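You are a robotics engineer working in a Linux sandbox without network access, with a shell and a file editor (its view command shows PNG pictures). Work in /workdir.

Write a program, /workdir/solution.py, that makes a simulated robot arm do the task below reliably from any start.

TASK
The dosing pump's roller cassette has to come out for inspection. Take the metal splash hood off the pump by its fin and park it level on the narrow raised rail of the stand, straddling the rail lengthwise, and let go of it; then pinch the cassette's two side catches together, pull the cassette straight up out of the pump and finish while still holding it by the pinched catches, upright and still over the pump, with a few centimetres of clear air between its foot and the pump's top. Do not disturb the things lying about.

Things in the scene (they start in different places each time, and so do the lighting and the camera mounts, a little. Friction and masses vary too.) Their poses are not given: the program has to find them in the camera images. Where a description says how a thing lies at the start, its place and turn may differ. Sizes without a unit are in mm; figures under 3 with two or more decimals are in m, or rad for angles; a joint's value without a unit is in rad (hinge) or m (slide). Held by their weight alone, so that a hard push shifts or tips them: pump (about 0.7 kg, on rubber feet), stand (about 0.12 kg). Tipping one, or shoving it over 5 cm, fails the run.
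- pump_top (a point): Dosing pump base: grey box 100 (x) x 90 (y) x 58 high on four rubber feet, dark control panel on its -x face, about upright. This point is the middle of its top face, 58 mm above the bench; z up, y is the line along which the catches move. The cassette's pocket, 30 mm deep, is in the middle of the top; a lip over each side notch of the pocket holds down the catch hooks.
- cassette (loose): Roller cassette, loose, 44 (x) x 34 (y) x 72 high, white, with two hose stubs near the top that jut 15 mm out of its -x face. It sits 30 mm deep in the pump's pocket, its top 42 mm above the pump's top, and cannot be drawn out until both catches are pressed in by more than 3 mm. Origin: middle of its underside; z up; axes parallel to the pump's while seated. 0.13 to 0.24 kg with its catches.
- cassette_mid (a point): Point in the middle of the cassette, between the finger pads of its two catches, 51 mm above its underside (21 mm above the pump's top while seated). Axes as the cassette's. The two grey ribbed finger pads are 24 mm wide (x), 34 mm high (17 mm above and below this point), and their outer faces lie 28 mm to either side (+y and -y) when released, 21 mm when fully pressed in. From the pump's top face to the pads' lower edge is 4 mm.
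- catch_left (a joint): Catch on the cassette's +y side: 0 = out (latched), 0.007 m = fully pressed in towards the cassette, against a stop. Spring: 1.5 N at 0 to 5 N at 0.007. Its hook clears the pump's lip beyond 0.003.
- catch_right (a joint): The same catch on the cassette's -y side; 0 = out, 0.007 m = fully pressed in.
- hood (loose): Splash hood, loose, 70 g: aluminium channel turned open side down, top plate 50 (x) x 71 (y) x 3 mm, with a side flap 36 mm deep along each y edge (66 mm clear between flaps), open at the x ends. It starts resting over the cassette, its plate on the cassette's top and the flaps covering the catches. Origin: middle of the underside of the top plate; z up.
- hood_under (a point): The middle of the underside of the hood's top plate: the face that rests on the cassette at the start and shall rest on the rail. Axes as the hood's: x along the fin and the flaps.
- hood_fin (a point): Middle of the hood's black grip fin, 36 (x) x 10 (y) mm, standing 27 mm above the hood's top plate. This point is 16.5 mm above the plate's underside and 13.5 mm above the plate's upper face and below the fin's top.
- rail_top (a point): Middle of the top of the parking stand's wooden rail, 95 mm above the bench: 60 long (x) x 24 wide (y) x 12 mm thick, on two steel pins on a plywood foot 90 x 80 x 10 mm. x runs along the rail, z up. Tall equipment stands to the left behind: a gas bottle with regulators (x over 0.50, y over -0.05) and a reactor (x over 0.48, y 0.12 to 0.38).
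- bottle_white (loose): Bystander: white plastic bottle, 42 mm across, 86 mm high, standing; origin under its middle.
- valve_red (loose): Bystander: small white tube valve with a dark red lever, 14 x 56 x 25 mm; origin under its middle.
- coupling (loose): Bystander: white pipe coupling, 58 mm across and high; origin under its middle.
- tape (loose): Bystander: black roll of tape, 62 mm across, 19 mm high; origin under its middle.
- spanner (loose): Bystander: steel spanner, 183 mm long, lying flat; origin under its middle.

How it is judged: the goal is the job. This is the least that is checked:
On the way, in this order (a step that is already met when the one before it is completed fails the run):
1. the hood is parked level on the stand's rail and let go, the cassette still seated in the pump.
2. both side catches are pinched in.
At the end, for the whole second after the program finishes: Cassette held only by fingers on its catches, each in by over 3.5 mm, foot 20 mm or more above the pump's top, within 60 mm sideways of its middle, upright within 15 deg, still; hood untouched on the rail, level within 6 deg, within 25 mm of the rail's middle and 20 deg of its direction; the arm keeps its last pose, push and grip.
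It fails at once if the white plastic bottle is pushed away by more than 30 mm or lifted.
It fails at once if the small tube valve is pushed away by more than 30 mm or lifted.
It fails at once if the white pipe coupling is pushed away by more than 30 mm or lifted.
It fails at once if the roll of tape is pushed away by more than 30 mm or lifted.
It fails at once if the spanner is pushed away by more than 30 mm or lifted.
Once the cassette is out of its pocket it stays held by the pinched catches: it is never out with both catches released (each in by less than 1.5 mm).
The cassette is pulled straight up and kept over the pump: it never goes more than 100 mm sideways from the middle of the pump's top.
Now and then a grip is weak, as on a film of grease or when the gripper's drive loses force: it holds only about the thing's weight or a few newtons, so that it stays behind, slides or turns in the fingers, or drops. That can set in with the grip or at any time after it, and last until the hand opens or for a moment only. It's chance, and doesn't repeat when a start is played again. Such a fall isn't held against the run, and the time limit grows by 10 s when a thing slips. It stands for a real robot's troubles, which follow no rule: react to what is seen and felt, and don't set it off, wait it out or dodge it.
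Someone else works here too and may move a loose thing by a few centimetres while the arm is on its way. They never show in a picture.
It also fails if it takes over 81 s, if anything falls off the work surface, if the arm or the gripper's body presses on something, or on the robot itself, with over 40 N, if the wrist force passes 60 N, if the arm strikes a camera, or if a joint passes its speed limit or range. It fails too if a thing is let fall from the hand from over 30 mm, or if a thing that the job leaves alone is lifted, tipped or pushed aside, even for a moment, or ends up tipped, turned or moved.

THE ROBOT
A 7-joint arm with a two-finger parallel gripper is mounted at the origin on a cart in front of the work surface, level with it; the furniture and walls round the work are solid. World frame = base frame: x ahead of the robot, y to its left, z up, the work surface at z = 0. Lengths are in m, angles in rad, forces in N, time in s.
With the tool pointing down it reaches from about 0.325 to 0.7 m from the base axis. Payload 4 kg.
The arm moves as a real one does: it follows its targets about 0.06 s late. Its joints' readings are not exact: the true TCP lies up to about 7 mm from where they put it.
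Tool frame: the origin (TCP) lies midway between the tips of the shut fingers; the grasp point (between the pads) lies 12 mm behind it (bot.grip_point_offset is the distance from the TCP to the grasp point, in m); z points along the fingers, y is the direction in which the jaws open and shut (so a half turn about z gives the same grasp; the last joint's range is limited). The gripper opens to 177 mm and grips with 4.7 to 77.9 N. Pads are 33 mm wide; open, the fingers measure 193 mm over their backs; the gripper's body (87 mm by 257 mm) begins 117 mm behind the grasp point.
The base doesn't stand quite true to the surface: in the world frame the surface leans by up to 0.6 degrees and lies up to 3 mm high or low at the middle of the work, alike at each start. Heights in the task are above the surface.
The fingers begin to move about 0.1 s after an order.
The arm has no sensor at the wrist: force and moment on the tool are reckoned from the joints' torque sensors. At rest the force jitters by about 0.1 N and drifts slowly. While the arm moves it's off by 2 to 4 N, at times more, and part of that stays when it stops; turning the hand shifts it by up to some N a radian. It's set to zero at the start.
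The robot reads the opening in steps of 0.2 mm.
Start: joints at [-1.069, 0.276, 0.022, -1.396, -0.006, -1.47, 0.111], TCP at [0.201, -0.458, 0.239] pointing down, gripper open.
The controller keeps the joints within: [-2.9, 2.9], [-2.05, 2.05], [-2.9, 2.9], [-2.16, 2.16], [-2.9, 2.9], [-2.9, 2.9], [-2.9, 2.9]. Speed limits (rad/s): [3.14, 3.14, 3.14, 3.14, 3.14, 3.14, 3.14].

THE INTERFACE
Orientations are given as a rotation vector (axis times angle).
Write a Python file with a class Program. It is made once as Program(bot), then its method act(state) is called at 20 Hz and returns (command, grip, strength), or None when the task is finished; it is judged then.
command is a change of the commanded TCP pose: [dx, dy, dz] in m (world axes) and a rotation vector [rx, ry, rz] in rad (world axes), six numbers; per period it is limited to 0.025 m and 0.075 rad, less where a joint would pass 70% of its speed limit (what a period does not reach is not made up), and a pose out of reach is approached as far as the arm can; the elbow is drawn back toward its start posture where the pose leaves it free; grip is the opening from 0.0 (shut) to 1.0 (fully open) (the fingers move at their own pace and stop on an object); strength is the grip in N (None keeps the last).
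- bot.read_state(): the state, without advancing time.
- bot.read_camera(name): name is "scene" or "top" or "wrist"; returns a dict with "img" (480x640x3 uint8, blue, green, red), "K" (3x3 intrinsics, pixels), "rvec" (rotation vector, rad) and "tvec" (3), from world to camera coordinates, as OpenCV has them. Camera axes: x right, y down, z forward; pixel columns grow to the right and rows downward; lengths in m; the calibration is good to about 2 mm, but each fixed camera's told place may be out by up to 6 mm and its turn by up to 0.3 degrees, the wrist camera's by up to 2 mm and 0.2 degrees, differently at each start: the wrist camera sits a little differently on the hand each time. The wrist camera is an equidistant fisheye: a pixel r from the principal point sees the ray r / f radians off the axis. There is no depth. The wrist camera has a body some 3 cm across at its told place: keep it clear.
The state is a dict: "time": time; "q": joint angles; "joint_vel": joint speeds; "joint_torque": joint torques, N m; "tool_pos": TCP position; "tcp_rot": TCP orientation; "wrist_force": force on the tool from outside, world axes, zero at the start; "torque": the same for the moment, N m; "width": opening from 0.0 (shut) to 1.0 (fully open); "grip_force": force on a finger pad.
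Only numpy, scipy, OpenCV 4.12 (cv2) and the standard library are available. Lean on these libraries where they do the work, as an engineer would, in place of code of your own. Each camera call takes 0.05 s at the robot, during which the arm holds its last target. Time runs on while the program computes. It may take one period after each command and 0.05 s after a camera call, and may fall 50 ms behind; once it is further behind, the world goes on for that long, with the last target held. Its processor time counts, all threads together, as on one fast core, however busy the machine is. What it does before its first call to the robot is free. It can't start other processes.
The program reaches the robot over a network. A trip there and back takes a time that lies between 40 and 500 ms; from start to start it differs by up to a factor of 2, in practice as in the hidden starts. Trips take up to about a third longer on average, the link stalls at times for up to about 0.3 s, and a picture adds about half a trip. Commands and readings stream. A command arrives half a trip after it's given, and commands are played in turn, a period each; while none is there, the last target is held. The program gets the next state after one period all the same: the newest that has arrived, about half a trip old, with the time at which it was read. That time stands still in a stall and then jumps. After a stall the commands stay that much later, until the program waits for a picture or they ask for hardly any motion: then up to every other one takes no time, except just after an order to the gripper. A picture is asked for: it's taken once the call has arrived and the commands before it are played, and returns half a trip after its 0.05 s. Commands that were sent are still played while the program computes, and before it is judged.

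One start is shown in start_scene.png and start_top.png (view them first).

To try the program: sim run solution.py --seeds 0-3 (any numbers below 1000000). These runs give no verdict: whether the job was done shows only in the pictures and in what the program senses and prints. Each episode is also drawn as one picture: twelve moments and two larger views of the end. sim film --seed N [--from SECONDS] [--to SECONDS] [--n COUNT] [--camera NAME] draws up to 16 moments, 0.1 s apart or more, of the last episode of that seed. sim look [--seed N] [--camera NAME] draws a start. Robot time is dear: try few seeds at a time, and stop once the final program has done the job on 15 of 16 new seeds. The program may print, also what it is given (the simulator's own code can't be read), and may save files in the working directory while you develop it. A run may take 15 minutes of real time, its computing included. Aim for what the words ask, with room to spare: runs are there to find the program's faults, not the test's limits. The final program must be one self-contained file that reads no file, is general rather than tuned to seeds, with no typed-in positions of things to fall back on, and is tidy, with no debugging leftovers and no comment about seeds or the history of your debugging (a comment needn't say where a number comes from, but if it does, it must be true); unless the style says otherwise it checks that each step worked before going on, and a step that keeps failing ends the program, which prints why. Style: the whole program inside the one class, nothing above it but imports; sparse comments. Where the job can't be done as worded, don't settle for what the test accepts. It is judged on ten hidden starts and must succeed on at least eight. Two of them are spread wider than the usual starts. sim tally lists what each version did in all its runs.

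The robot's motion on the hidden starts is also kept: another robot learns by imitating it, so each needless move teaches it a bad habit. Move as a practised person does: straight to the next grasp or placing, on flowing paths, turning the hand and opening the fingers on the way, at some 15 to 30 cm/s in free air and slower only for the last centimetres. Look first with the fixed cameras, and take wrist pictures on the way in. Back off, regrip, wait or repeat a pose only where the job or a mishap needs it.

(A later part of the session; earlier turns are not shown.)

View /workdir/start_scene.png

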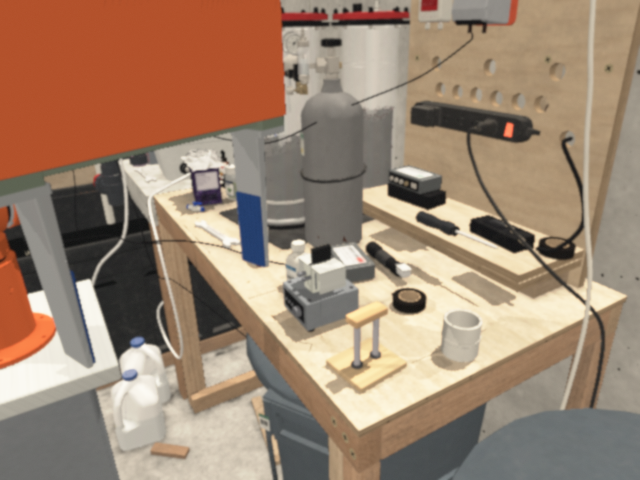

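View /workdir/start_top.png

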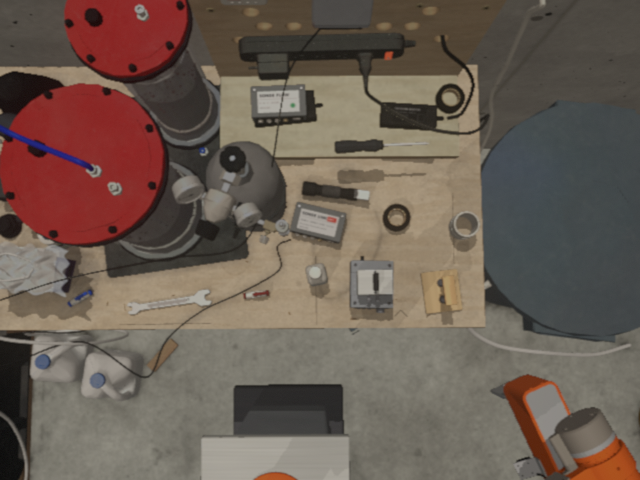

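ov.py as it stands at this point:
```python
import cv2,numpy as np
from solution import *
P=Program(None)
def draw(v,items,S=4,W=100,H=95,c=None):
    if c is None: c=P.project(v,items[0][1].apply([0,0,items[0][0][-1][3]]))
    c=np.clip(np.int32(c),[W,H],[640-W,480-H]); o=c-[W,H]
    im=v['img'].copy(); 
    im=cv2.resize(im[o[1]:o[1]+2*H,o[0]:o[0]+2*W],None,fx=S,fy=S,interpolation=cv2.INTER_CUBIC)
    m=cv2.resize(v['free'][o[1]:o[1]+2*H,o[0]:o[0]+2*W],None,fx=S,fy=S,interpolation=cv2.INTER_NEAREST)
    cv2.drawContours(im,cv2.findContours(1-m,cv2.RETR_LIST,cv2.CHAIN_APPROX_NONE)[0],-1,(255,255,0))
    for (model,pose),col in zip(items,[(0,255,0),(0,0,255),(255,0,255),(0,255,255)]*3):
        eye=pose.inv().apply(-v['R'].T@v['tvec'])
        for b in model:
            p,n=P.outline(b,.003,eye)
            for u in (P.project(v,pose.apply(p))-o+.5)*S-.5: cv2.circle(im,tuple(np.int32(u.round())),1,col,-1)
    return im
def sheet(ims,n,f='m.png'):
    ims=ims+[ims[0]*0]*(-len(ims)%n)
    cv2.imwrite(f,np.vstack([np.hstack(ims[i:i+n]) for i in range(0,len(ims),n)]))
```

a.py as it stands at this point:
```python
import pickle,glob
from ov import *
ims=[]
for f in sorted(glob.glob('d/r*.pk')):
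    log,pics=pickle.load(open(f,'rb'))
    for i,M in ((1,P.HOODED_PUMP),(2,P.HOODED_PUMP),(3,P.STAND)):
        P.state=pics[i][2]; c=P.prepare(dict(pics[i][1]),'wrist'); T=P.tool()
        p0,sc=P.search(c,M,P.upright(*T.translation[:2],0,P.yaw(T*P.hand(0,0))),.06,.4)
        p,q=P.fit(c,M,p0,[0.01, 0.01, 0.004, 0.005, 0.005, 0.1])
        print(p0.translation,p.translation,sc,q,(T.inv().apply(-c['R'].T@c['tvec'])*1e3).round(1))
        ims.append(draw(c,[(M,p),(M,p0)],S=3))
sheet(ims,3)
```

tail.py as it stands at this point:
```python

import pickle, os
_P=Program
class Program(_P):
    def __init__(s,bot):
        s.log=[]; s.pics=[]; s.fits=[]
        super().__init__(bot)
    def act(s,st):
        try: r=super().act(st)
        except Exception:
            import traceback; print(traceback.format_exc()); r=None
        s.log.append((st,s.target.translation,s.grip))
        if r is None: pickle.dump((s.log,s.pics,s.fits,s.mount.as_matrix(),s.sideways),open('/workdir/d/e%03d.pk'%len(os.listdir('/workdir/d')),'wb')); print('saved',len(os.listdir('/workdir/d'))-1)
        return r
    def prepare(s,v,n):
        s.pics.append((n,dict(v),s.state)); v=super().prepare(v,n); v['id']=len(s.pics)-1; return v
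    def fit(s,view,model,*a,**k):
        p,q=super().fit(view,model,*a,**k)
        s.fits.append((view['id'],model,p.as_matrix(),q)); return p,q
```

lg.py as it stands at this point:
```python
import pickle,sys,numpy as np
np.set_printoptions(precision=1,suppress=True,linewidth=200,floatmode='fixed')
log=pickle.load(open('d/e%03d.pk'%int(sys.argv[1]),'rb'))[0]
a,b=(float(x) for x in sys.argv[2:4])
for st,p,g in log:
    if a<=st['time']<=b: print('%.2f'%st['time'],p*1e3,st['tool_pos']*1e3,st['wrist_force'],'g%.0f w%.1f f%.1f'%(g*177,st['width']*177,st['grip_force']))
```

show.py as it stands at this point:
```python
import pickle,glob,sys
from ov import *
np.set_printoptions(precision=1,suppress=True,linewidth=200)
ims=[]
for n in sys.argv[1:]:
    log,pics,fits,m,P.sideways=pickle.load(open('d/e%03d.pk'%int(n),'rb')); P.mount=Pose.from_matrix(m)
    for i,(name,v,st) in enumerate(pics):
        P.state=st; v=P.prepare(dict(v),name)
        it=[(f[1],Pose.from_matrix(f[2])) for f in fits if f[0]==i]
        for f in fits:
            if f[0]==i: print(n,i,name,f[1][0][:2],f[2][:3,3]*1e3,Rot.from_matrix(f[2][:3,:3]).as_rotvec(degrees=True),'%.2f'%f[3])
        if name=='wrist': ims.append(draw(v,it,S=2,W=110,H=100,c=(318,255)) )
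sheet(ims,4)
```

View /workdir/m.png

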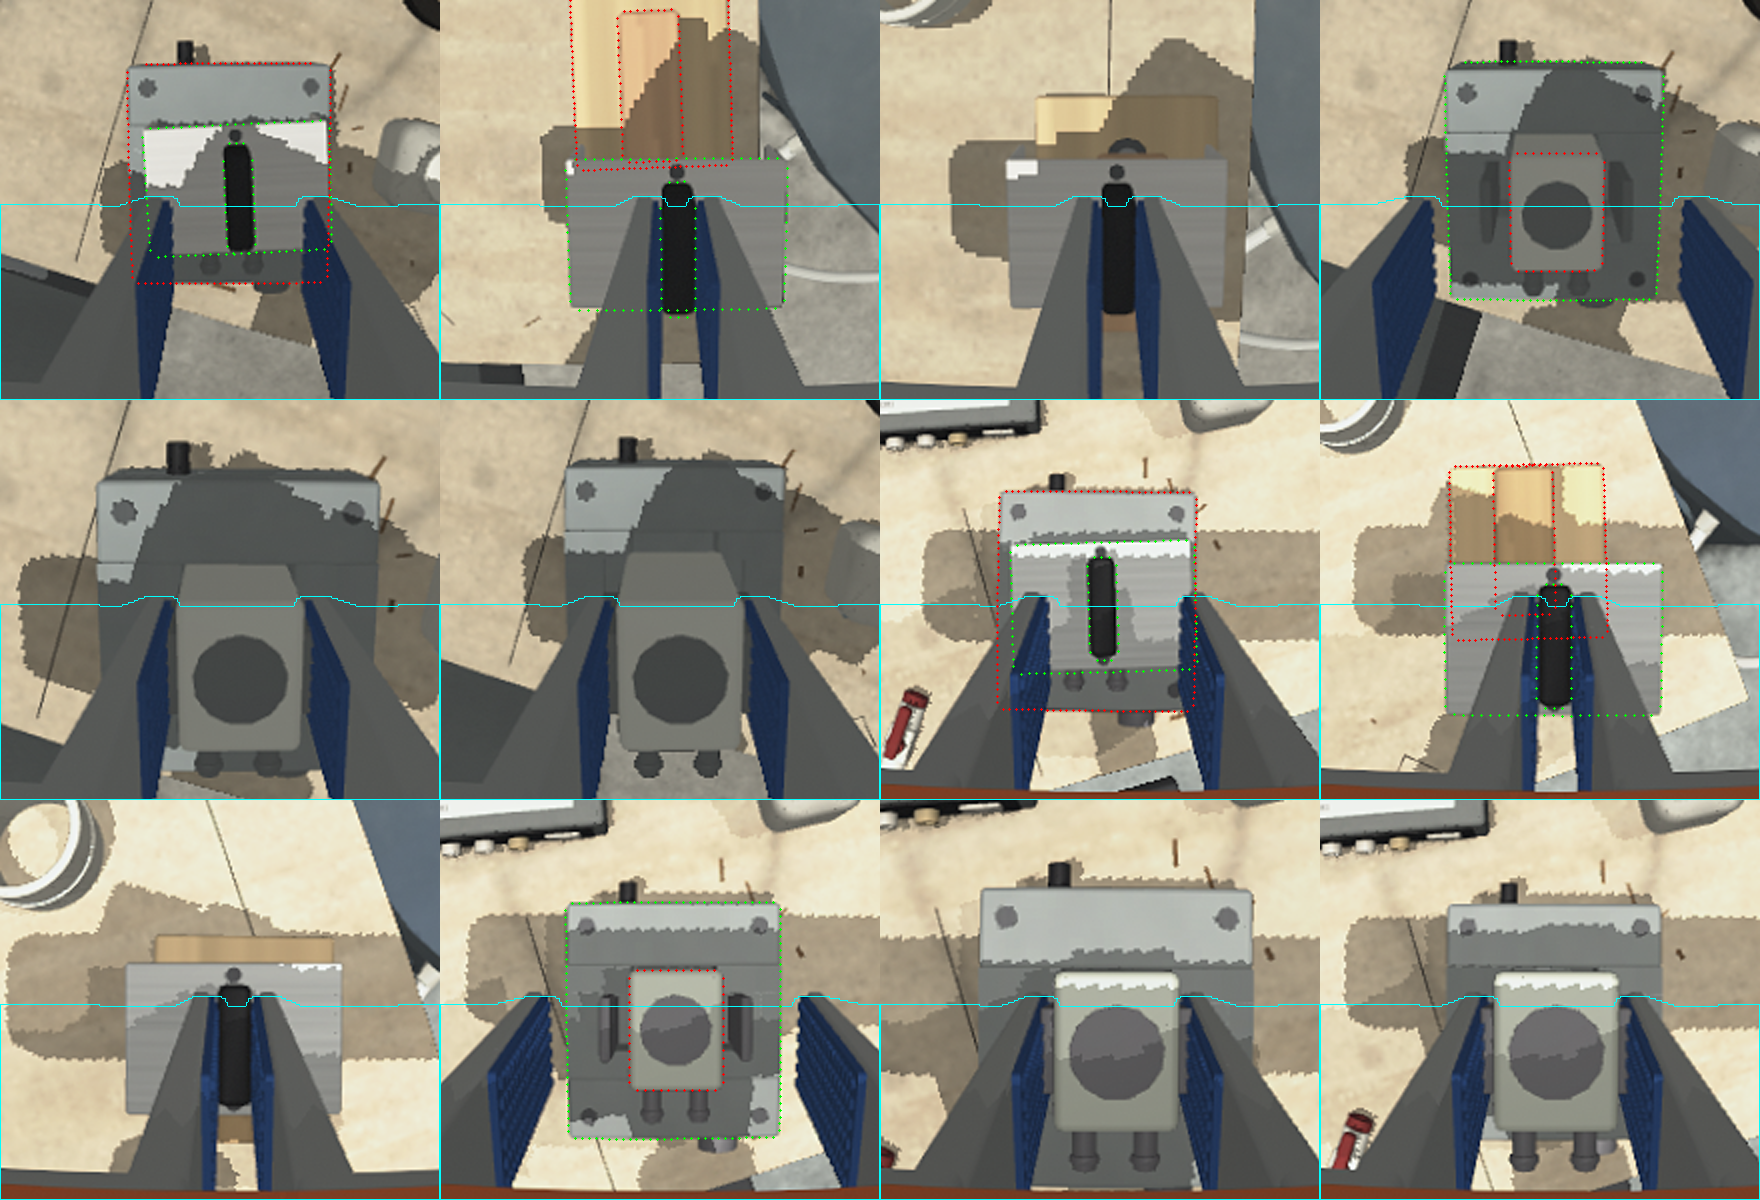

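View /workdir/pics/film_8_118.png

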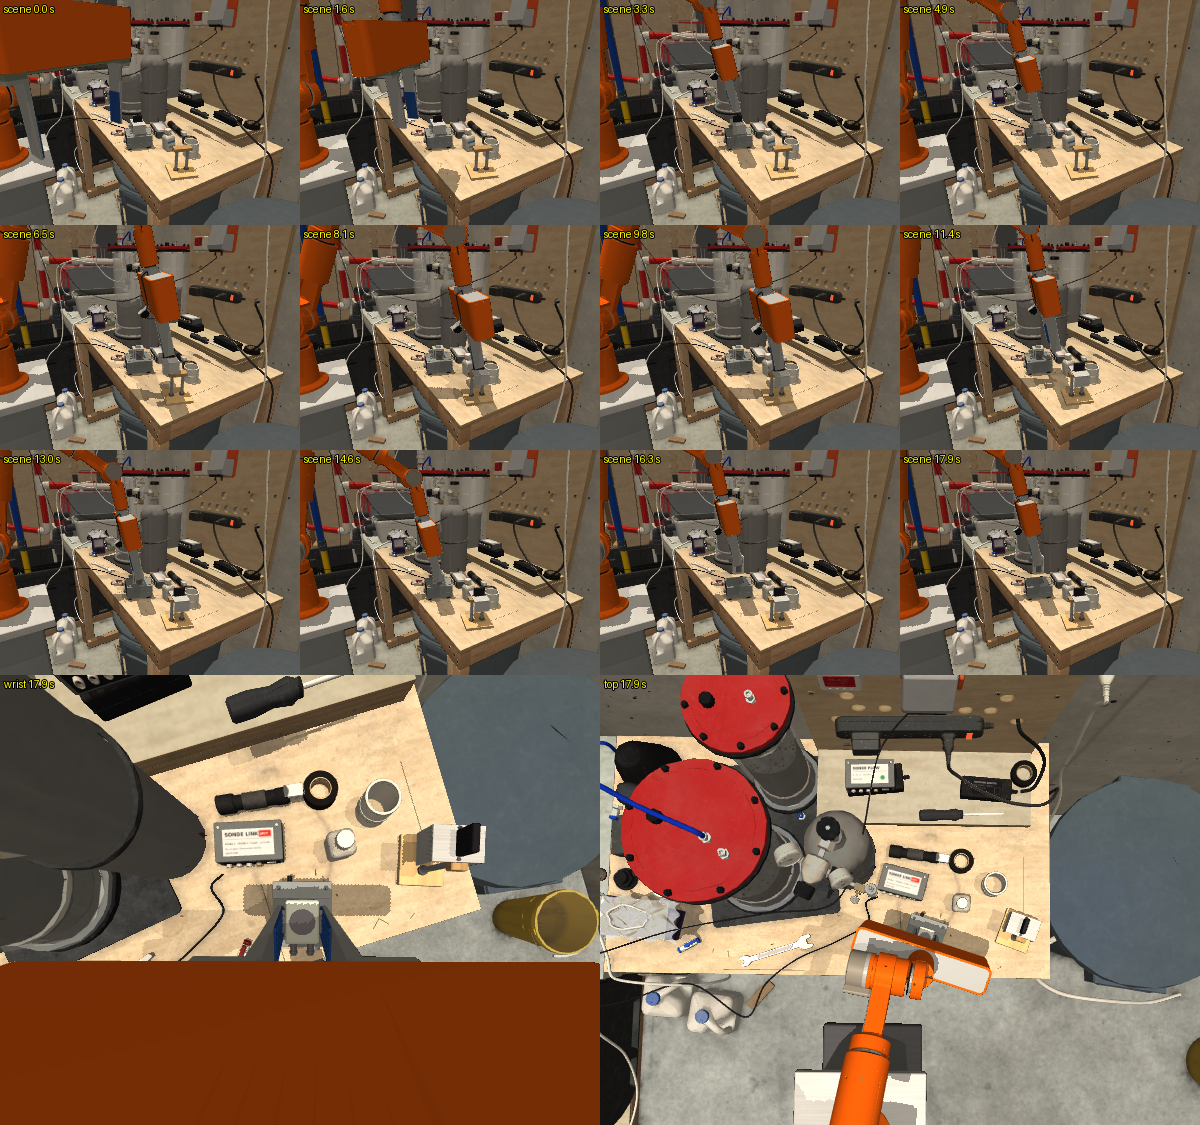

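```bash
cd /workdir; cat > solution.py <<'E'
import cv2
import numpy as np
from numpy.lib.stride_tricks import sliding_window_view
from scipy.spatial.transform import RigidTransform as Pose
from scipy.spatial.transform import Rotation as Rot


class Program:
    """Park the pump's hood on the stand's rail, then pinch the cassette and pull it out."""

    PERIOD, STROKE, TRIES = 0.05, 0.177, 4
    FAST, NEAR, SLOW, TOUCH = 0.26, 0.15, 0.08, 0.03
    CARRY, CLEARANCE = 0.165, 0.038
    FIN_OPENING, CATCH_OPENING = 0.040, 0.076

    # Boxes: half length, half width, bottom, top, the weights of (brightness, yellowness, redness)
    # in the step from outside to inside, and whether that step's sign is known.
    BASE = (0.050, 0.045, 0.006, 0.058, (0, -2, -3), True)
    PLATE = (0.025, 0.0355, 0.0, 0.003, (0.6, 2, 8), False)
    FIN = (0.018, 0.005, 0.003, 0.030, (-1, 0, 0), True)
    FOOT = (0.045, 0.040, 0.0, 0.010, (0, 4, 0), True)
    RAIL = (0.030, 0.012, 0.083, 0.095, (0, 2, 5), True)
    BLOCK = (0.022, 0.017, 0.0, 0.072, (0.5, 3, 3), True)
    CHANNEL = (0.025, 0.0355, -0.036, 0.003)
    PUMP, HOOD, STAND, CASSETTE = [BASE], [PLATE, FIN], [FOOT, RAIL], [BLOCK]
    SEATED = [(*BLOCK[:2], 0.030, *BLOCK[3:])]
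    HOODED_PUMP = [BASE, (*PLATE[:2], 0.100, 0.103, *PLATE[4:]), (*FIN[:2], 0.103, 0.130, *FIN[4:])]
    BARE_PUMP = [BASE, (*BLOCK[:2], 0.058, 0.100, *BLOCK[4:])]

    # How far a fit may stray from its start in x, y, z, roll, pitch and yaw.
    FLAT = (0.01, 0.01, 1e-4, 1e-4, 1e-4, 0.1)
    STANDING = (0.01, 0.01, 0.004, 0.005, 0.005, 0.1)
    RESTING = (0.005, 0.005, 0.0005, 0.003, 0.003, 0.1)
    GRIPPED = (0.005, 0.003, 0.005, 0.005, 0.03, 0.02)
    FALLEN = (0.01, 0.01, 0.01, 0.2, 0.2, 0.2)

    def __init__(self, bot):
        cv2.setNumThreads(1)
        self.bot = bot
        self.opening, self.strength = self.STROKE, 25.0
        self.steps = self.job()

    def act(self, state):
        self.state = state
        try:
            return next(self.steps), self.opening / self.STROKE, self.strength
        except StopIteration:
            return None
        except RuntimeError as error:
            print("Stopped:", error)
            return None

    # ---- the job

    def job(self):
        self.target = self.tool()
        self.calibrate()
        self.survey()
        yield from self.persist(self.move_hood, "the hood could not be parked")
        yield from self.persist(self.pull_cassette, "the cassette could not be drawn out")

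    def persist(self, step, complaint):
        for attempt in range(self.TRIES):
            trouble = yield from step(attempt)
            if not trouble:
                return
            print("Trouble:", trouble)
        raise RuntimeError(f"{complaint}: {trouble}")

    def survey(self):
        middle = self.upright(0.52, -0.2, 0)  # of the bench's part within reach
        for _ in range(self.TRIES):
            view, found = self.look("top"), []
            for model in (self.HOODED_PUMP, self.STAND):
                pose, score = self.search(view, model, middle, (0.18, 0.28), 0.8, cell=0.003)
                found.append((self.fit(view, model, pose, self.FLAT, (2, 2))[0], score))
            if min(score for _, score in found) > 0.2:
                self.pump, self.stand = (pose for pose, _ in found)
                self.hood = self.pump * self.upright(0, 0, 0.1)
                self.lean = self.lean_between(self.pump, self.stand)
                return
        raise RuntimeError("the pump and the stand are not both in the top picture")

    def move_hood(self, attempt):
        self.opening = self.FIN_OPENING
        if attempt == 0:
            yield from self.move((self.hood * self.hand(0.05), self.FAST))
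        if attempt > 0 or not self.see_hood_on_pump():
            yield from self.find_hood()
        if attempt == 0 or not self.on_rail(self.hood):
            trouble = (yield from self.grip_fin()) or (yield from self.park_hood())
            if trouble:
                return trouble
        yield from self.return_to_pump()
        return None if self.see_hood_parked() else "the hood is not seen on the rail"

    def see_hood_on_pump(self):
        view = self.look("wrist")
        pump, _ = self.search(view, self.HOODED_PUMP, self.pump, 0.07, 0.4)
        hood, _ = self.fit(view, self.HOOD, pump * self.upright(0, 0, 0.1), self.STANDING, (6, 4, 2))
        pump, seen = self.fit(self.hide(view, hood, self.PLATE), self.PUMP, pump, self.STANDING, (6, 4, 2))
        if seen < 0.5:
            return False
        self.pump = pump
        self.hood, seen = self.fit(view, self.HOOD, self.at_height(hood, pump.translation[2] + 0.1), self.RESTING)
        return seen > 0.5

    def find_hood(self):
        """Look for the hood, fin up, on the pump, the rail or the bench, and end close above it."""
        floor, misses = self.pump.translation[2], 0
        if self.target.translation[2] < floor + 0.15:
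            yield from self.move((self.at_height(self.target, floor + self.CARRY), self.NEAR))
        for _ in range(2 * self.TRIES):
            view, fits = self.look("wrist"), []
            for z in (0.098, 0.036):
                near = self.upright(*self.hood.translation[:2], floor + z)
                pose, score = self.search(view, self.HOOD, near, 0.15, np.pi / 2, cell=0.003)
                pose, seen = self.fit(view, self.HOOD, pose, self.FALLEN, (6, 5, 4, 3, 2))
                fits.append((pose, seen, score))
            pose, seen, _ = max(fits, key=lambda f: f[1] + f[2])
            if seen > 0.7 and self.tilt(pose) < 0.6:
                self.hood = pose
                self.lean = self.lean_between(pose, self.stand)
                above = self.upright(*pose.translation[:2], floor, self.yaw(pose)) * self.hand(self.CARRY)
                if self.apart(above, self.target) < 0.05 and abs(self.yaw(pose) - self.yaw(self.target * self.hand(0).inv())) < 0.4:
                    return
            elif misses < 3:
                x, y = self.hood.translation[:2] + [(-0.06, 0), (-0.1, -0.06), (-0.1, 0.06)][misses]
                above = self.upright(max(x, 0.38), y, floor) * self.hand(self.CARRY + 0.02)
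                misses += 1
            else:
                break
            yield from self.move((above, self.FAST))
        raise RuntimeError("the hood is not lying fin up anywhere near where it was lost")

    def grip_fin(self):
        self.lean = max(self.lean, self.lean_between(self.hood, self.stand))
        self.held = self.hand(0.011)
        yield from self.approach(self.hood * self.hand(0.041), self.hood * self.held)
        if not (yield from self.close(self.holds_fin)):
            return "the fingers did not close on the fin"

    def park_hood(self):
        floor = self.pump.translation[2]
        rise = self.at_height(self.target, floor + self.CARRY + 0.003)
        for _ in range(self.TRIES):
            # Stop a little short of the rail, so that the camera sees it past the hood.
            short = self.stand * self.upright(-0.025 - 0.07 * self.lean, 0, 0) * self.hand(0)
            yield from self.move((rise, self.NEAR), (self.at_height(short, floor + self.CARRY), self.FAST),
                                 keep=self.holds_fin)
            view = self.see_hood_in_hand()
            if not view:
                return "the hood slipped out of the fingers"
            stand, _ = self.search(view, self.STAND, self.stand, 0.07, 0.4)
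            stand, seen = self.fit(view, self.STAND, stand, self.STANDING, (5, 3, 2))
            if seen < 0.5:
                rise = self.target
                self.stand, _ = self.search(self.look("scene"), self.STAND, self.stand, 0.1, 0.6)
                continue
            self.stand = stand
            place = stand * self.upright(0, 0, 0.095) * self.held
            z = place.translation[2]
            yield from self.approach(self.at_height(place, z + 0.03), self.at_height(place, z + 0.006))
            yield from self.move((place, self.TOUCH), keep=self.holds_fin)
            view = self.see_hood_in_hand()
            if not view:
                return "the hood slipped out of the fingers"
            stand, seen = self.fit(view, self.STAND, stand, self.RESTING)
            if seen > 0.5 and self.on_rail(self.hood):
                gap = self.tool().translation[2] - z
                if gap > 0.001:
                    yield from self.shift([0, 0, -min(gap, 0.005)])
                self.opening = self.CATCH_OPENING
                yield from self.hold(3)
                return None
            rise = self.at_height(self.target, floor + self.CARRY)
        raise RuntimeError("the hood could not be brought onto the rail")

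    def see_hood_in_hand(self):
        """Measure how the hood hangs. Returns the picture with the hood masked, or None if it is gone."""
        if self.holds_fin():
            view = self.look("wrist")
            hood, seen = self.fit_slid(view, self.HOOD, view["tool"] * self.held.inv(), self.GRIPPED, (0, -0.007, -0.014))
            if self.holds_fin():
                if seen > 0.5:
                    self.held = hood.inv() * view["tool"]
                self.hood = view["tool"] * self.held.inv()
                return self.hide(view, self.hood, self.CHANNEL)
        self.hood = self.tool() * self.held.inv()
        return None

    def on_rail(self, hood):
        offset = self.stand.inv() * hood
        return (np.all(np.abs(offset.translation - [0, 0, 0.095]) < [0.012, 0.007, 0.008])
                and self.tilt(offset) < 0.09 and abs(self.yaw(offset)) < 0.15)

    def return_to_pump(self):
        self.opening = self.CATCH_OPENING
        lean = max(self.lean, self.lean_between(self.stand, self.pump))
        clear = self.stand * self.hand(0.15, lean)
        self.lean = min(lean, 0.2)  # more would fold the elbow to its limit down at the catches
        yield from self.move((clear, self.NEAR), (self.pump * self.hand(0.135), self.FAST))
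        self.view = self.look("wrist")

    def see_hood_parked(self):
        self.hood = self.stand * self.upright(0, 0, 0.095)
        for name in ("wrist", "top", "scene"):
            view = self.view if name == "wrist" else self.look(name)
            pose, score = self.search(view, self.HOOD, self.hood, 0.016, 0.1)
            _, seen = self.fit(view, self.HOOD, pose, self.FLAT, (3, 2))
            if score > 0.2 and seen > 0.6:
                return True
        return False

    def pull_cassette(self, attempt):
        if attempt > 0:
            self.opening = self.CATCH_OPENING
            yield from self.hold(4)
            yield from self.move((self.at_height(self.target, self.pump.translation[2] + 0.15), self.NEAR))
            self.view = self.look("wrist")
        pump, _ = self.search(self.view, self.BARE_PUMP, self.pump, 0.07, 0.4)
        pump, seen = self.fit(self.view, self.PUMP, pump, self.STANDING, (5, 3, 2))
        if seen < 0.5:
            return "the pump is not seen"
        self.pump, seat = pump, pump * self.upright(0, 0, 0.028)
        cassette, seen = self.fit(self.view, self.SEATED, seat, self.RESTING)
        if attempt > 0:
            cassette, seen = self.fit_slid(self.view, self.SEATED, seat, self.STANDING, (0, 0.01, 0.02, 0.03))
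        if seen < 0.5:
            return "the cassette is not seen standing in its pocket"
        self.held = self.hand(0.043)
        yield from self.approach(cassette * self.hand(0.082), cassette * self.held)
        if not (yield from self.close(self.holds_catches)):
            return "the catches did not go in"
        return (yield from self.draw_out(seat))

    def draw_out(self, seat):
        """Lift until the cassette is seen to hang clear and to have stopped sliding."""
        for _ in range(self.TRIES):
            goal = seat * self.upright(0, 0, 0.030 + self.CLEARANCE) * self.held
            yield from self.move((self.at_height(self.target, goal.translation[2]), self.SLOW), keep=self.holds_catches)
            if not self.holds_catches():
                break
            view = self.look("wrist")
            expected = view["tool"] * self.held.inv()
            cassette, seen = self.fit_slid(view, self.CASSETTE, expected, self.GRIPPED, (0, -0.008, -0.016, -0.024))
            if not self.holds_catches() or seen < 0.5:
                break
            if expected.translation[2] - cassette.translation[2] < 0.004 and self.tilt(cassette) < 0.17:
                return None
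            self.held = cassette.inv() * view["tool"]
        if self.width() > 0.037:
            yield from self.put_back(seat)
        return "the grip on the catches did not hold"

    def put_back(self, seat):
        """Lower the cassette into its pocket, so that the hand may open."""
        goal, rest = seat * self.held, self.state["wrist_force"][2]
        yield from self.move((self.at_height(goal, self.target.translation[2]), self.SLOW), (goal, self.TOUCH),
                             keep=lambda: self.state["wrist_force"][2] < rest + 10 and self.width() > 0.03)

    def holds_fin(self):
        return 0.007 < self.width() < 0.014

    def holds_catches(self):
        return 0.037 < self.width() < 0.045

    # ---- geometry

    @staticmethod
    def upright(x, y, z, yaw=0.0):
        return Pose.from_components([x, y, z], Rot.from_euler("z", yaw))

    @staticmethod
    def at_height(pose, z):
        return Pose.from_components([*pose.translation[:2], z], pose.rotation)

    @staticmethod
    def yaw(pose):
        matrix = pose.as_matrix()
        return np.arctan2(-matrix[0, 1], matrix[1, 1])

    @staticmethod
    def tilt(pose):
        return np.arccos(np.clip(pose.as_matrix()[2, 2], -1, 1))

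    @staticmethod
    def apart(a, b):
        return np.linalg.norm((a.translation - b.translation)[:2])

    def hand(self, height, lean=None):
        """The tool's pose over a thing's origin, jaws along its y, leaning back about the jaw axis."""
        lean = self.lean if lean is None else lean
        return Pose.from_components([0, 0, height], Rot.from_euler("xy", [np.pi, -lean]))

    def lean_between(self, a, b):
        """The lean that keeps the gripper's body off the gas regulators and the wrist within reach."""
        need = 0.0
        edge = [[0.044, y, 0] for y in np.linspace(-0.13, 0.13, 14)]
        for t in np.linspace(0, 1, 9):
            x, y, _ = (1 - t) * a.translation + t * b.translation
            front = self.upright(x, y, 0, (1 - t) * self.yaw(a) + t * self.yaw(b)).apply(edge)
            overlap = np.where(front[:, 1] > -0.075, front[:, 0] - 0.51, 0).max()
            need = max(need, np.arctan(overlap / 0.18), (np.hypot(x, y) - 0.66) / 0.3)
        return min(need, 0.35)

    # ---- motion

    def tool(self):
        return Pose.from_components(self.state["tool_pos"], Rot.from_rotvec(self.state["tcp_rot"]))

    def width(self):
        return self.state["width"] * self.STROKE

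    def move(self, *legs, keep=lambda: True):
        """Follow (pose, speed) legs with rounded corners; brake if keep() turns false."""
        steps, last = [], self.target
        for pose, speed in legs:
            change = np.r_[pose.translation - last.translation, (pose.rotation * last.rotation.inv()).as_rotvec()]
            count = int(max(np.linalg.norm(change[:3]) / speed, np.linalg.norm(change[3:])) / self.PERIOD) + 1
            steps += [change / count] * count
            last = pose
        window = np.hanning(min(len(steps), 7) + 2)[1:-1]
        for step in np.apply_along_axis(np.convolve, 0, steps, window / window.sum()):
            if not keep():
                for share in (0.6, 0.3):
                    yield self.advance(share * step)
                return
            yield self.advance(step)

    def advance(self, step):
        if np.linalg.norm(self.state["wrist_force"]) > 30:
            raise RuntimeError("the hand has run into something")
        self.target = Pose.from_components(self.target.translation + step[:3], Rot.from_rotvec(step[3:]) * self.target.rotation)
        return step

    def shift(self, offset):
        """Make up for a small tracking error; the target stays as it is."""
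        for _ in range(2):
            yield np.r_[offset, 0, 0, 0] / 2

    def hold(self, periods):
        for _ in range(periods):
            yield np.zeros(6)

    def approach(self, above, goal):
        yield from self.move((above, self.NEAR), (goal, self.SLOW))
        axis = above.translation - goal.translation
        for _ in range(20):
            error = self.state["tool_pos"] - goal.translation
            along = error @ axis / (axis @ axis)
            if along < 0.6:
                yield from self.shift(np.clip(along * axis - error, -0.004, 0.004))
                return
            yield from self.hold(1)

    def close(self, holds):
        """Close until the grip is felt to be firm; a feeble grip is taken anew."""
        opening = self.opening
        for _ in range(2):
            self.opening = 0.0
            for _ in range(26):
                yield from self.hold(1)
                if holds() and self.state["grip_force"] > 0.7 * self.strength:
                    return True
                if self.width() < 0.004:
                    return False
            self.opening = opening
            yield from self.hold(8)
        return False

    # ---- vision

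    def calibrate(self):
        """Take the camera's place from the resting hand, and its sideways error from the blue pads."""
        view = self.bot.read_camera("wrist")
        self.mount = Pose.from_components(view["tvec"], Rot.from_rotvec(view["rvec"])) * self.tool()
        lens = dict(view, fisheye=True, R=self.mount.rotation.as_matrix(), tvec=self.mount.translation)
        blue, green, red = cv2.split(np.float32(view["img"]))
        pixels = np.argwhere((blue > 1.5 * red + 8) & (blue > 1.2 * green + 8))[:, ::-1]
        pads = self.project(lens, np.array([[0, side * self.width() / 2, -0.03] for side in (-1, 1)]))
        blobs = [pixels[np.linalg.norm(pixels - pad, axis=1) < 70] for pad in pads]
        self.sideways = 0.0
        if min(map(len, blobs)) > 500:
            error = np.mean([blob[:, 0].mean() for blob in blobs]) - pads[:, 0].mean()
            self.sideways = np.clip(0.23 * error / view["K"][0, 0], -0.003, 0.003)

    def look(self, name):
        picture = self.bot.read_camera(name)
        self.state = self.bot.read_state()
        return self.prepare(picture, name)

    def prepare(self, picture, name):
        # Ratios of colours hardly change in shadow, so work on logarithms.
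        log = cv2.LUT(picture["img"], np.log(np.arange(256, dtype=np.float32) + 8))
        colour = cv2.transform(log, np.float32([[1 / 3, 1 / 3, 1 / 3], [-1, 0.5, 0.5], [0, -1, 1]]))
        camera = Pose.from_components(picture["tvec"], Rot.from_rotvec(picture["rvec"]))
        view = dict(picture, fisheye=name == "wrist", R=camera.rotation.as_matrix(), eye=camera.inv().translation,
                    colour=cv2.GaussianBlur(colour, (0, 0), 0.7), free=np.ones(log.shape[:2], np.uint8))
        if name == "wrist":
            tool, half = camera.inv() * self.mount, self.width() / 2
            view.update(tool=tool, tvec=camera.translation + [self.sideways, 0, 0])
            sections = ((0.013, 0.008, 0), (0.017, 0.012, -0.03), (0.02, 0.03, -0.13))
            for side in (-1, 1):
                self.mask(view, tool.apply([[x * a, side * (half + y * b), z]
                                            for x in (-1, 1) for y in (0, 1) for a, b, z in sections]))
            for y in np.arange(-0.14, 0.13, 0.02):
                self.mask(view, tool.apply([[x, y + dy, -0.13] for x in (-0.08, 0.019) for dy in (0, 0.02)]))
        return view

    @staticmethod
    def project(view, points):
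        p = points @ view["R"].T + view["tvec"]
        r = np.hypot(p[..., 0], p[..., 1]) + 1e-9
        scale = np.arctan2(r, p[..., 2]) / r if view["fisheye"] else 1 / p[..., 2]
        return p[..., :2] * scale[..., None] * view["K"][0, 0] + view["K"][:2, 2]

    def mask(self, view, points):
        hull = cv2.convexHull(np.int32(self.project(view, points).round()))
        cv2.fillConvexPoly(view["free"], hull, 0)
        cv2.polylines(view["free"], [hull], True, 0, 4)

    def hide(self, view, pose, *boxes):
        view = dict(view, free=view["free"].copy())
        for box in boxes:
            self.mask(view, pose.apply([[x * box[0], y * box[1], z] for x in (-1, 1) for y in (-1, 1) for z in box[2:4]]))
        return view

    @staticmethod
    def outline(box, spacing, eye):
        """Points on the level edges of a box's silhouette, and the outward normal at each."""
        points, normals, half = [], [], np.array([box[0], box[1], 0])
        for normal in np.array([[1.0, 0, 0], [0, 1, 0], [-1, 0, 0], [0, -1, 0]]):
            along = np.abs(normal[[1, 0, 2]]) * half
            count = max(2, int(2 * along.sum() / spacing))
            z = box[2] if normal @ (eye - normal * half) > 0 else box[3]
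            points.append(normal * half + np.outer(np.linspace(-1, 1, count + 2)[1:-1], along) + [0, 0, z])
            normals.append(np.tile(normal, (count, 1)))
        return np.vstack(points), np.vstack(normals)

    @staticmethod
    def contrast(box, step):
        weighted = step * np.float32(box[4])
        return weighted.sum(-1) if box[5] else np.linalg.norm(weighted, axis=-1)

    def search(self, view, model, guess, reach, turn, cell=0.002):
        """The upright pose, on a grid about a guess, with most contrast across the model's outlines."""
        x0, y0, z0 = guess.translation
        nx, ny = (np.broadcast_to(reach, 2) / cell).astype(int)
        yaws = self.yaw(guess) + np.linspace(-turn, turn, 2 * int(turn / 0.08) + 1)
        score = np.zeros((len(yaws), 2 * ny + 1, 2 * nx + 1), np.float32)
        for box in model:
            for i, yaw in enumerate(yaws):
                eye = self.upright(x0, y0, z0, yaw).inv().apply(view["eye"])
                points, normals = self.outline(box, 0.007, eye)
                points += (eye - points) * (box[3] - points[:, 2:]) / (eye[2] - points[:, 2:])
                if i == 0:
                    rim = int((np.hypot(*box[:2]) + (box[3] - box[2]) * np.hypot(*eye[:2]) / (eye[2] - box[3])) / cell) + 8
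                    x, y = np.meshgrid(x0 + cell * np.arange(-nx - rim, nx + rim + 1),
                                       y0 + cell * np.arange(-ny - rim, ny + rim + 1))
                    pixels = np.float32(self.project(view, np.dstack([x, y, np.full_like(x, z0 + box[3])])))
                    plan = cv2.remap(view["colour"], pixels, None, cv2.INTER_LINEAR)
                    free = cv2.remap(view["free"], pixels, None, cv2.INTER_NEAREST)
                    gx, gy = cv2.Sobel(plan, -1, 1, 0, scale=0.25), cv2.Sobel(plan, -1, 0, 1, scale=0.25)
                if i % 3 == 0:
                    c, s = np.float32([np.cos(yaw + 0.08), np.sin(yaw + 0.08)])
                    u, v = self.contrast(box, c * gx + s * gy), self.contrast(box, c * gy - s * gx)
                    norm = free / (np.hypot(u, v) + 0.2)
                    sides = [-u, -v, u, v] if box[5] else [u - v, v - u] * 2
                    sides = np.array([cv2.GaussianBlur(side * norm, (3, 3), 0.7) for side in sides])
                    windows = sliding_window_view(sides, score.shape[1:], axis=(1, 2))
                col, row, _ = (Rot.from_euler("z", yaw).apply(points) / cell + rim).round().astype(int).T
                side = np.argmax(normals[:, :2] @ [[1, 0, -1, 0], [0, 1, 0, -1]], axis=1)
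                score[i] += windows[side, row, col].mean(0) / len(model)
        i, row, col = np.unravel_index(score.argmax(), score.shape)
        return self.upright(x0 + (col - nx) * cell, y0 + (row - ny) * cell, z0, yaws[i]), score.max()

    def edges(self, view, model, pose, reach):
        """For each visible outline point: the point, its normal in the picture, where along that
        normal the strongest edge within reach pixels lies, and whether there is one."""
        eye, rows = pose.inv().apply(view["eye"]), []
        offsets = np.arange(-reach - 1, reach + 1.1, 0.5)
        for k, box in enumerate(model):
            points, normals = self.outline(box, 0.003, eye)
            pixels = self.project(view, pose.apply(points))
            along = self.project(view, pose.apply(points + np.cross(normals, [0, 0, 1e-3]))) - pixels
            inward = along[:, ::-1] * [-1, 1] / np.linalg.norm(along, axis=1, keepdims=True)
            lines = np.float32(pixels[:, None] + offsets[:, None] * inward[:, None])
            profile = cv2.remap(view["colour"], lines, None, cv2.INTER_LINEAR)
            free = cv2.remap(self.hide(view, pose, *model[k + 1:])["free"], lines, None, cv2.INTER_NEAREST)
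            edge = self.contrast(box, profile[:, 2:] - profile[:, :-2])
            peak = (edge * free[:, 1:-1])[:, 1:-1].argmax(1) + 1
            a, b, c = np.take_along_axis(edge, peak[:, None] + [-1, 0, 1], 1).T
            shift = offsets[peak + 1] + 0.25 * np.clip((c - a) / np.maximum(2 * b - a - c, 1e-6), -1, 1)
            found = (b > 0.06) & (b >= a) & (b >= c)
            rows.append(np.c_[points, inward, (pixels * inward).sum(1) + shift, found][free[:, len(offsets) // 2] > 0])
        rows = np.vstack(rows)
        return rows[:, :3], rows[:, 3:5], rows[:, 5], rows[:, 6]

    def fit(self, view, model, start, spread, reaches=(4, 3, 2)):
        """Fit a model's outlines to the picture. Returns the pose and the share of outline found."""
        def moved(p):
            return start * Pose.from_components(p[:3], Rot.from_rotvec(p[3:]))

        def misses(p):
            return (self.project(view, moved(p).apply(points)) * inward).sum(1) - goal

        p, prior = np.zeros(6), np.array(spread) ** -2.0
        for reach in reaches:
            points, inward, goal, found = self.edges(view, model, moved(p), reach)
            if len(points) < 12:
                return start, 0.0
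            miss, step = misses(p), np.zeros(6)
            slope = np.column_stack([misses(p + 1e-5 * unit) - miss for unit in np.eye(6)]) / 1e-5
            for scale in (reach, reach / 2, reach / 4, reach / 4):
                weighted = slope.T * found / (1 + ((miss + slope @ step) / scale) ** 2)
                step = -np.linalg.solve(weighted @ slope + np.diag(prior), weighted @ miss + prior * p)
            p = p + step
        return moved(p), np.mean(found * (np.abs(misses(p)) < 1))

    def fit_slid(self, view, model, start, spread, heights):
        """The best fit of a thing that may sit higher or lower than expected."""
        fits = [self.fit(view, model, start * self.upright(0, 0, z), spread) for z in heights]
        best = max(seen for _, seen in fits)
        return next(fit for fit in fits if fit[1] > best - 0.05)
E
cat > tail.py <<'E'

import pickle, os
_P=Program
class Program(_P):
    def __init__(s,bot):
        s.log=[]; s.pics=[]; s.fits=[]
        super().__init__(bot)
    def act(s,st):
        try: r=super().act(st)
        except Exception:
            import traceback; print(traceback.format_exc()); r=None
        s.log.append((st,s.target.translation,s.opening/s.STROKE))
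        if r is None:
            n=len(os.listdir('/workdir/d'))
            pickle.dump((s.log,s.pics,s.fits,s.mount.as_matrix(),s.sideways),open('/workdir/d/e%03d.pk'%n,'wb')); print('saved',n,'lean %.2f'%s.lean,'q4 %.2f'%min(l[0]['q'][3] for l in s.log),''.join(p[0][0] for p in s.pics))
        return r
    def prepare(s,v,n):
        s.pics.append((n,dict(v),s.state)); v=super().prepare(v,n); v['id']=len(s.pics)-1; return v
    def fit(s,view,model,*a,**k):
        p,q=super().fit(view,model,*a,**k)
        s.fits.append((view['id'],model,p.as_matrix(),q)); return p,q
    def search(s,view,model,*a,**k):
        p,q=super().search(view,model,*a,**k)
        s.fits.append((view['id'],model,p.as_matrix(),-q)); return p,q
E
sed -i 's/for f in fits if f\[0\]==i\]/for f in fits if f[0]==i and f[3]>=0]/' show.py
cat > a.py <<'E'
import pickle
from ov import *
np.set_printoptions(precision=1,suppress=True,linewidth=200)
ims=[]
for n in (6,7):
    log,pics,fits,m,P.sideways=pickle.load(open('d/e%03d.pk'%n,'rb')); P.mount=Pose.from_matrix(m)
    def V(i):
        P.state=pics[i][2]; return P.prepare(dict(pics[i][1]),pics[i][0])
    def pr(n,p,q): print(n,p.translation*1e3,p.rotation.as_rotvec(degrees=True),'%.2f'%q)
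    P.pump=Pose.from_matrix(fits[0][2]); P.stand=Pose.from_matrix(fits[5][2]); P.look=lambda n:V(1)
    print(P.see_hood_on_pump()); pr('pump',P.pump,0); pr('hood',P.hood,0); ims.append(draw(V(1),[(P.HOOD,P.hood),(P.PUMP,P.pump)],2,110,100,(318,265)))
    v=V(2); h,q=P.fit(v,P.HOOD,Pose.from_matrix(fits[4][2]),P.GRIPPED); pr('inhand',h,q); held=h.inv()*v['tool']; ims.append(draw(v,[(P.HOOD,h)],2,110,100,(318,265)))
    v=V(3); h,q=P.fit(v,P.HOOD,v['tool']*held.inv(),P.GRIPPED); pr('placed',h,q); v=P.hide(v,h,P.CHANNEL); s,q=P.fit(v,P.STAND,P.stand,P.RESTING); pr('stand',s,q); ims.append(draw(v,[(P.HOOD,h),(P.STAND,s)],2,110,100,(318,265)))
    v=V(4); h0,sc=P.search(v,P.HOOD,h,.016,.1); h,q=P.fit(v,P.HOOD,h0,P.FLAT,(3,2)); pr('afar %.2f'%sc,h,q); ims.append(draw(v,[(P.HOOD,h)],2,110,100))
    p,sc=P.search(v,P.BARE_PUMP,P.pump,.07,.4); p,q=P.fit(v,P.PUMP,p,P.STANDING); pr('pump %.2f'%sc,p,q)
    c,q=P.fit(v,P.SEATED,p*P.upright(0,0,.028),P.RESTING); pr('cas',c,q); ims.append(draw(v,[(P.PUMP,p),(P.SEATED,c)],2,110,100,(318,265)))
    pr('cas free',*P.fit_slid(v,P.SEATED,p*P.upright(0,0,.028),P.STANDING,(0,.01,.02,.03)))
    held=c.inv()*V(5)['tool']; v=V(6); e=v['tool']*held.inv(); pr('exp',e,0)
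    for z in (0,-.008,-.016,-.024,.008,.016): pr('  z',*P.fit(v,P.CASSETTE,e*P.upright(0,0,z),P.GRIPPED))
    ims.append(draw(v,[(P.CASSETTE,P.fit(v,P.CASSETTE,e,P.GRIPPED)[0])],2,110,100,(318,265)))
sheet(ims,4)
E
python3 a.py; python3 lg.py 6 7 9.5 | awk 'NR%2'
```

View /workdir/m.png

```text
True
pump [ 473.3 -148.8   -3.6] [-0.   0.1 18.2] 0.00
hood [ 476.  -151.6   96.6] [-0.   0.  20.7] 0.00
inhand [ 498.9 -411.5  147.5] [-0.4  1.   0.2] 0.90
placed [ 549.  -397.2   90.4] [0.8 2.1 1.8] 0.92
stand [ 544.9 -401.4   -4.9] [ 0.5 -0.1  1.8] 1.00
afar 0.60 [ 551.2 -397.7   90.4] [0.  0.  1.6] 0.83
pump 0.61 [ 473.2 -149.3   -3.2] [ 0.1  0.  18.7] 0.94
cas [ 473.7 -149.9   25. ] [ 0.1 -0.  19.1] 0.98
cas free [ 474.5 -149.6   28. ] [ 0.1 -0.1 19. ] 1.00
exp [ 474.6 -150.3   95.3] [ 0.2 -0.  19.1] 0.00
  z [ 473.2 -150.2   95.3] [ 0.1  0.1 19. ] 0.67
  z [ 472.4 -150.2   90.4] [ 0.3 -1.1 18.9] 0.63
  z [ 474.2 -149.2   81.1] [ 0.1  0.  18.5] 0.14
  z [ 474.3 -149.3   72.9] [ 0.2 -0.  18.9] 0.05
  z [ 474.8 -150.2  103.2] [ 0.2  0.  19. ] 0.52
  z [ 476.2 -150.3  110.9] [ 0.2  0.  19. ] 0.43
True
pump [ 479.3 -141.1   -3. ] [ -0.    0.  -16.7] 0.00
hood [ 477.3 -143.7   97. ] [  0.1  -0.  -14.3] 0.00
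inhand [ 467.9 -372.1  142.9] [ -0.2  -0.1 -20.6] 1.00
placed [ 511.8 -370.9   89.5] [  0.4  -0.5 -18.4] 0.98
stand [ 505.2 -373.2   -4.4] [  0.2   0.  -19.2] 1.00
afar 0.63 [ 512.3 -371.2   89.5] [  0.   -0.  -18.6] 0.72
pump 0.61 [ 479.4 -141.3   -4.3] [  0.   -0.1 -16.6] 0.95
cas [ 478.9 -141.7   23.6] [  0.   -0.  -16.9] 1.00
cas free [ 478.7 -141.7   21.6] [  0.   -0.  -16.9] 1.00
exp [ 478.6 -141.3   92.1] [  0.1   0.1 -17.1] 0.00
  z [ 478.9 -140.7   91.6] [  0.1   0.2 -16.9] 0.89
  z [ 478.8 -140.7   88.2] [  0.   -0.4 -16.8] 0.87
  z [ 478.7 -140.9   81.8] [ -0.1  -1.5 -16.8] 0.77
  z [ 478.2 -142.5   68.4] [  0.1   0.1 -17. ] 0.33
  z [ 479.3 -140.8   92.3] [  0.1  -0.1 -16.9] 0.93
  z [ 479.5 -139.   109. ] [ -0.   -0.7 -16.9] 0.59
7.03 [ 545.0 -402.1  107.0] [ 551.8 -397.5  115.0] [-4.9 -3.5 -2.9] g0 w9.9 f25.0
7.11 [ 545.0 -402.1  107.0] [ 550.9 -396.3  109.0] [-5.4 -0.2 -1.3] g0 w9.9 f25.0
7.22 [ 545.0 -402.1  107.0] [ 550.2 -395.7  105.2] [-4.1 -0.3 -2.0] g0 w9.9 f25.0
7.32 [ 545.0 -402.1  106.9] [ 550.0 -395.8  104.9] [-3.6 -1.4 -2.3] g0 w9.9 f25.0
7.42 [ 545.0 -402.1  106.6] [ 549.3 -396.4  104.7] [-4.2 -1.6 -2.8] g0 w9.9 f25.0
7.53 [ 545.0 -402.1  106.1] [ 548.7 -397.0  104.5] [-2.6 -1.0 -1.7] g0 w9.9 f25.0
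7.62 [ 545.0 -402.1  105.6] [ 548.5 -397.1  104.2] [-2.4 -0.3 -2.0] g0 w9.9 f25.0
7.72 [ 545.0 -402.1  105.1] [ 548.6 -397.0  103.8] [-2.5  0.1 -2.5] g0 w9.9 f25.0
7.82 [ 545.0 -402.1  104.6] [ 548.6 -396.9  103.4] [-2.6 -0.2 -2.2] g0 w9.9 f25.0
7.91 [ 545.0 -402.1  104.1] [ 548.6 -396.9  103.0] [-2.2  0.1 -1.7] g0 w9.9 f25.0
8.02 [ 545.0 -402.1  103.6] [ 548.7 -396.9  102.6] [-3.1 -0.5 -1.3] g0 w9.9 f25.0
8.12 [ 545.0 -402.1  103.1] [ 548.8 -397.0  102.5] [-3.5  0.5  1.2] g0 w9.9 f25.0
8.22 [ 545.0 -402.1  103.1] [ 549.0 -397.2  102.5] [-5.1 -0.5  4.8] g0 w9.9 f25.0
8.32 [ 545.0 -402.1  103.1] [ 548.9 -397.2  102.4] [-6.1 -0.4  8.7] g0 w9.9 f25.0
8.67 [ 549.0 -397.2  102.4] [ 549.0 -397.2  102.4] [-6.5  0.3  9.9] g76 w9.9 f25.0
8.76 [ 549.0 -397.2  102.4] [ 549.0 -397.2  102.4] [-6.4  0.5  9.9] g76 w9.9 f25.0
8.87 [ 549.0 -397.2  102.4] [ 549.2 -397.2  101.9] [-4.7 -1.3  1.3] g76 w11.4 f0.0
8.97 [ 548.8 -397.3  103.9] [ 548.8 -396.8  100.9] [-5.3 -2.9  0.4] g76 w26.8 f0.0
9.06 [ 548.3 -398.0  110.6] [ 548.8 -396.7  100.8] [-7.0 -2.6 -0.2] g76 w44.6 f0.0
9.15 [ 547.4 -399.1  120.9] [ 548.8 -396.8  100.7] [-6.2 -2.4 -0.4] g76 w62.8 f0.0
9.26 [ 546.5 -400.2  131.5] [ 546.9 -396.0  101.5] [-6.3 -0.7  0.4] g76 w74.5 f0.0
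9.35 [ 545.5 -400.6  141.7] [ 546.1 -396.8  107.9] [-2.7 -0.8 -3.7] g76 w75.8 f0.0
9.45 [ 542.4 -392.5  148.0] [ 546.0 -398.7  120.5] [-4.9 -1.5 -0.9] g76 w76.0 f0.0
```

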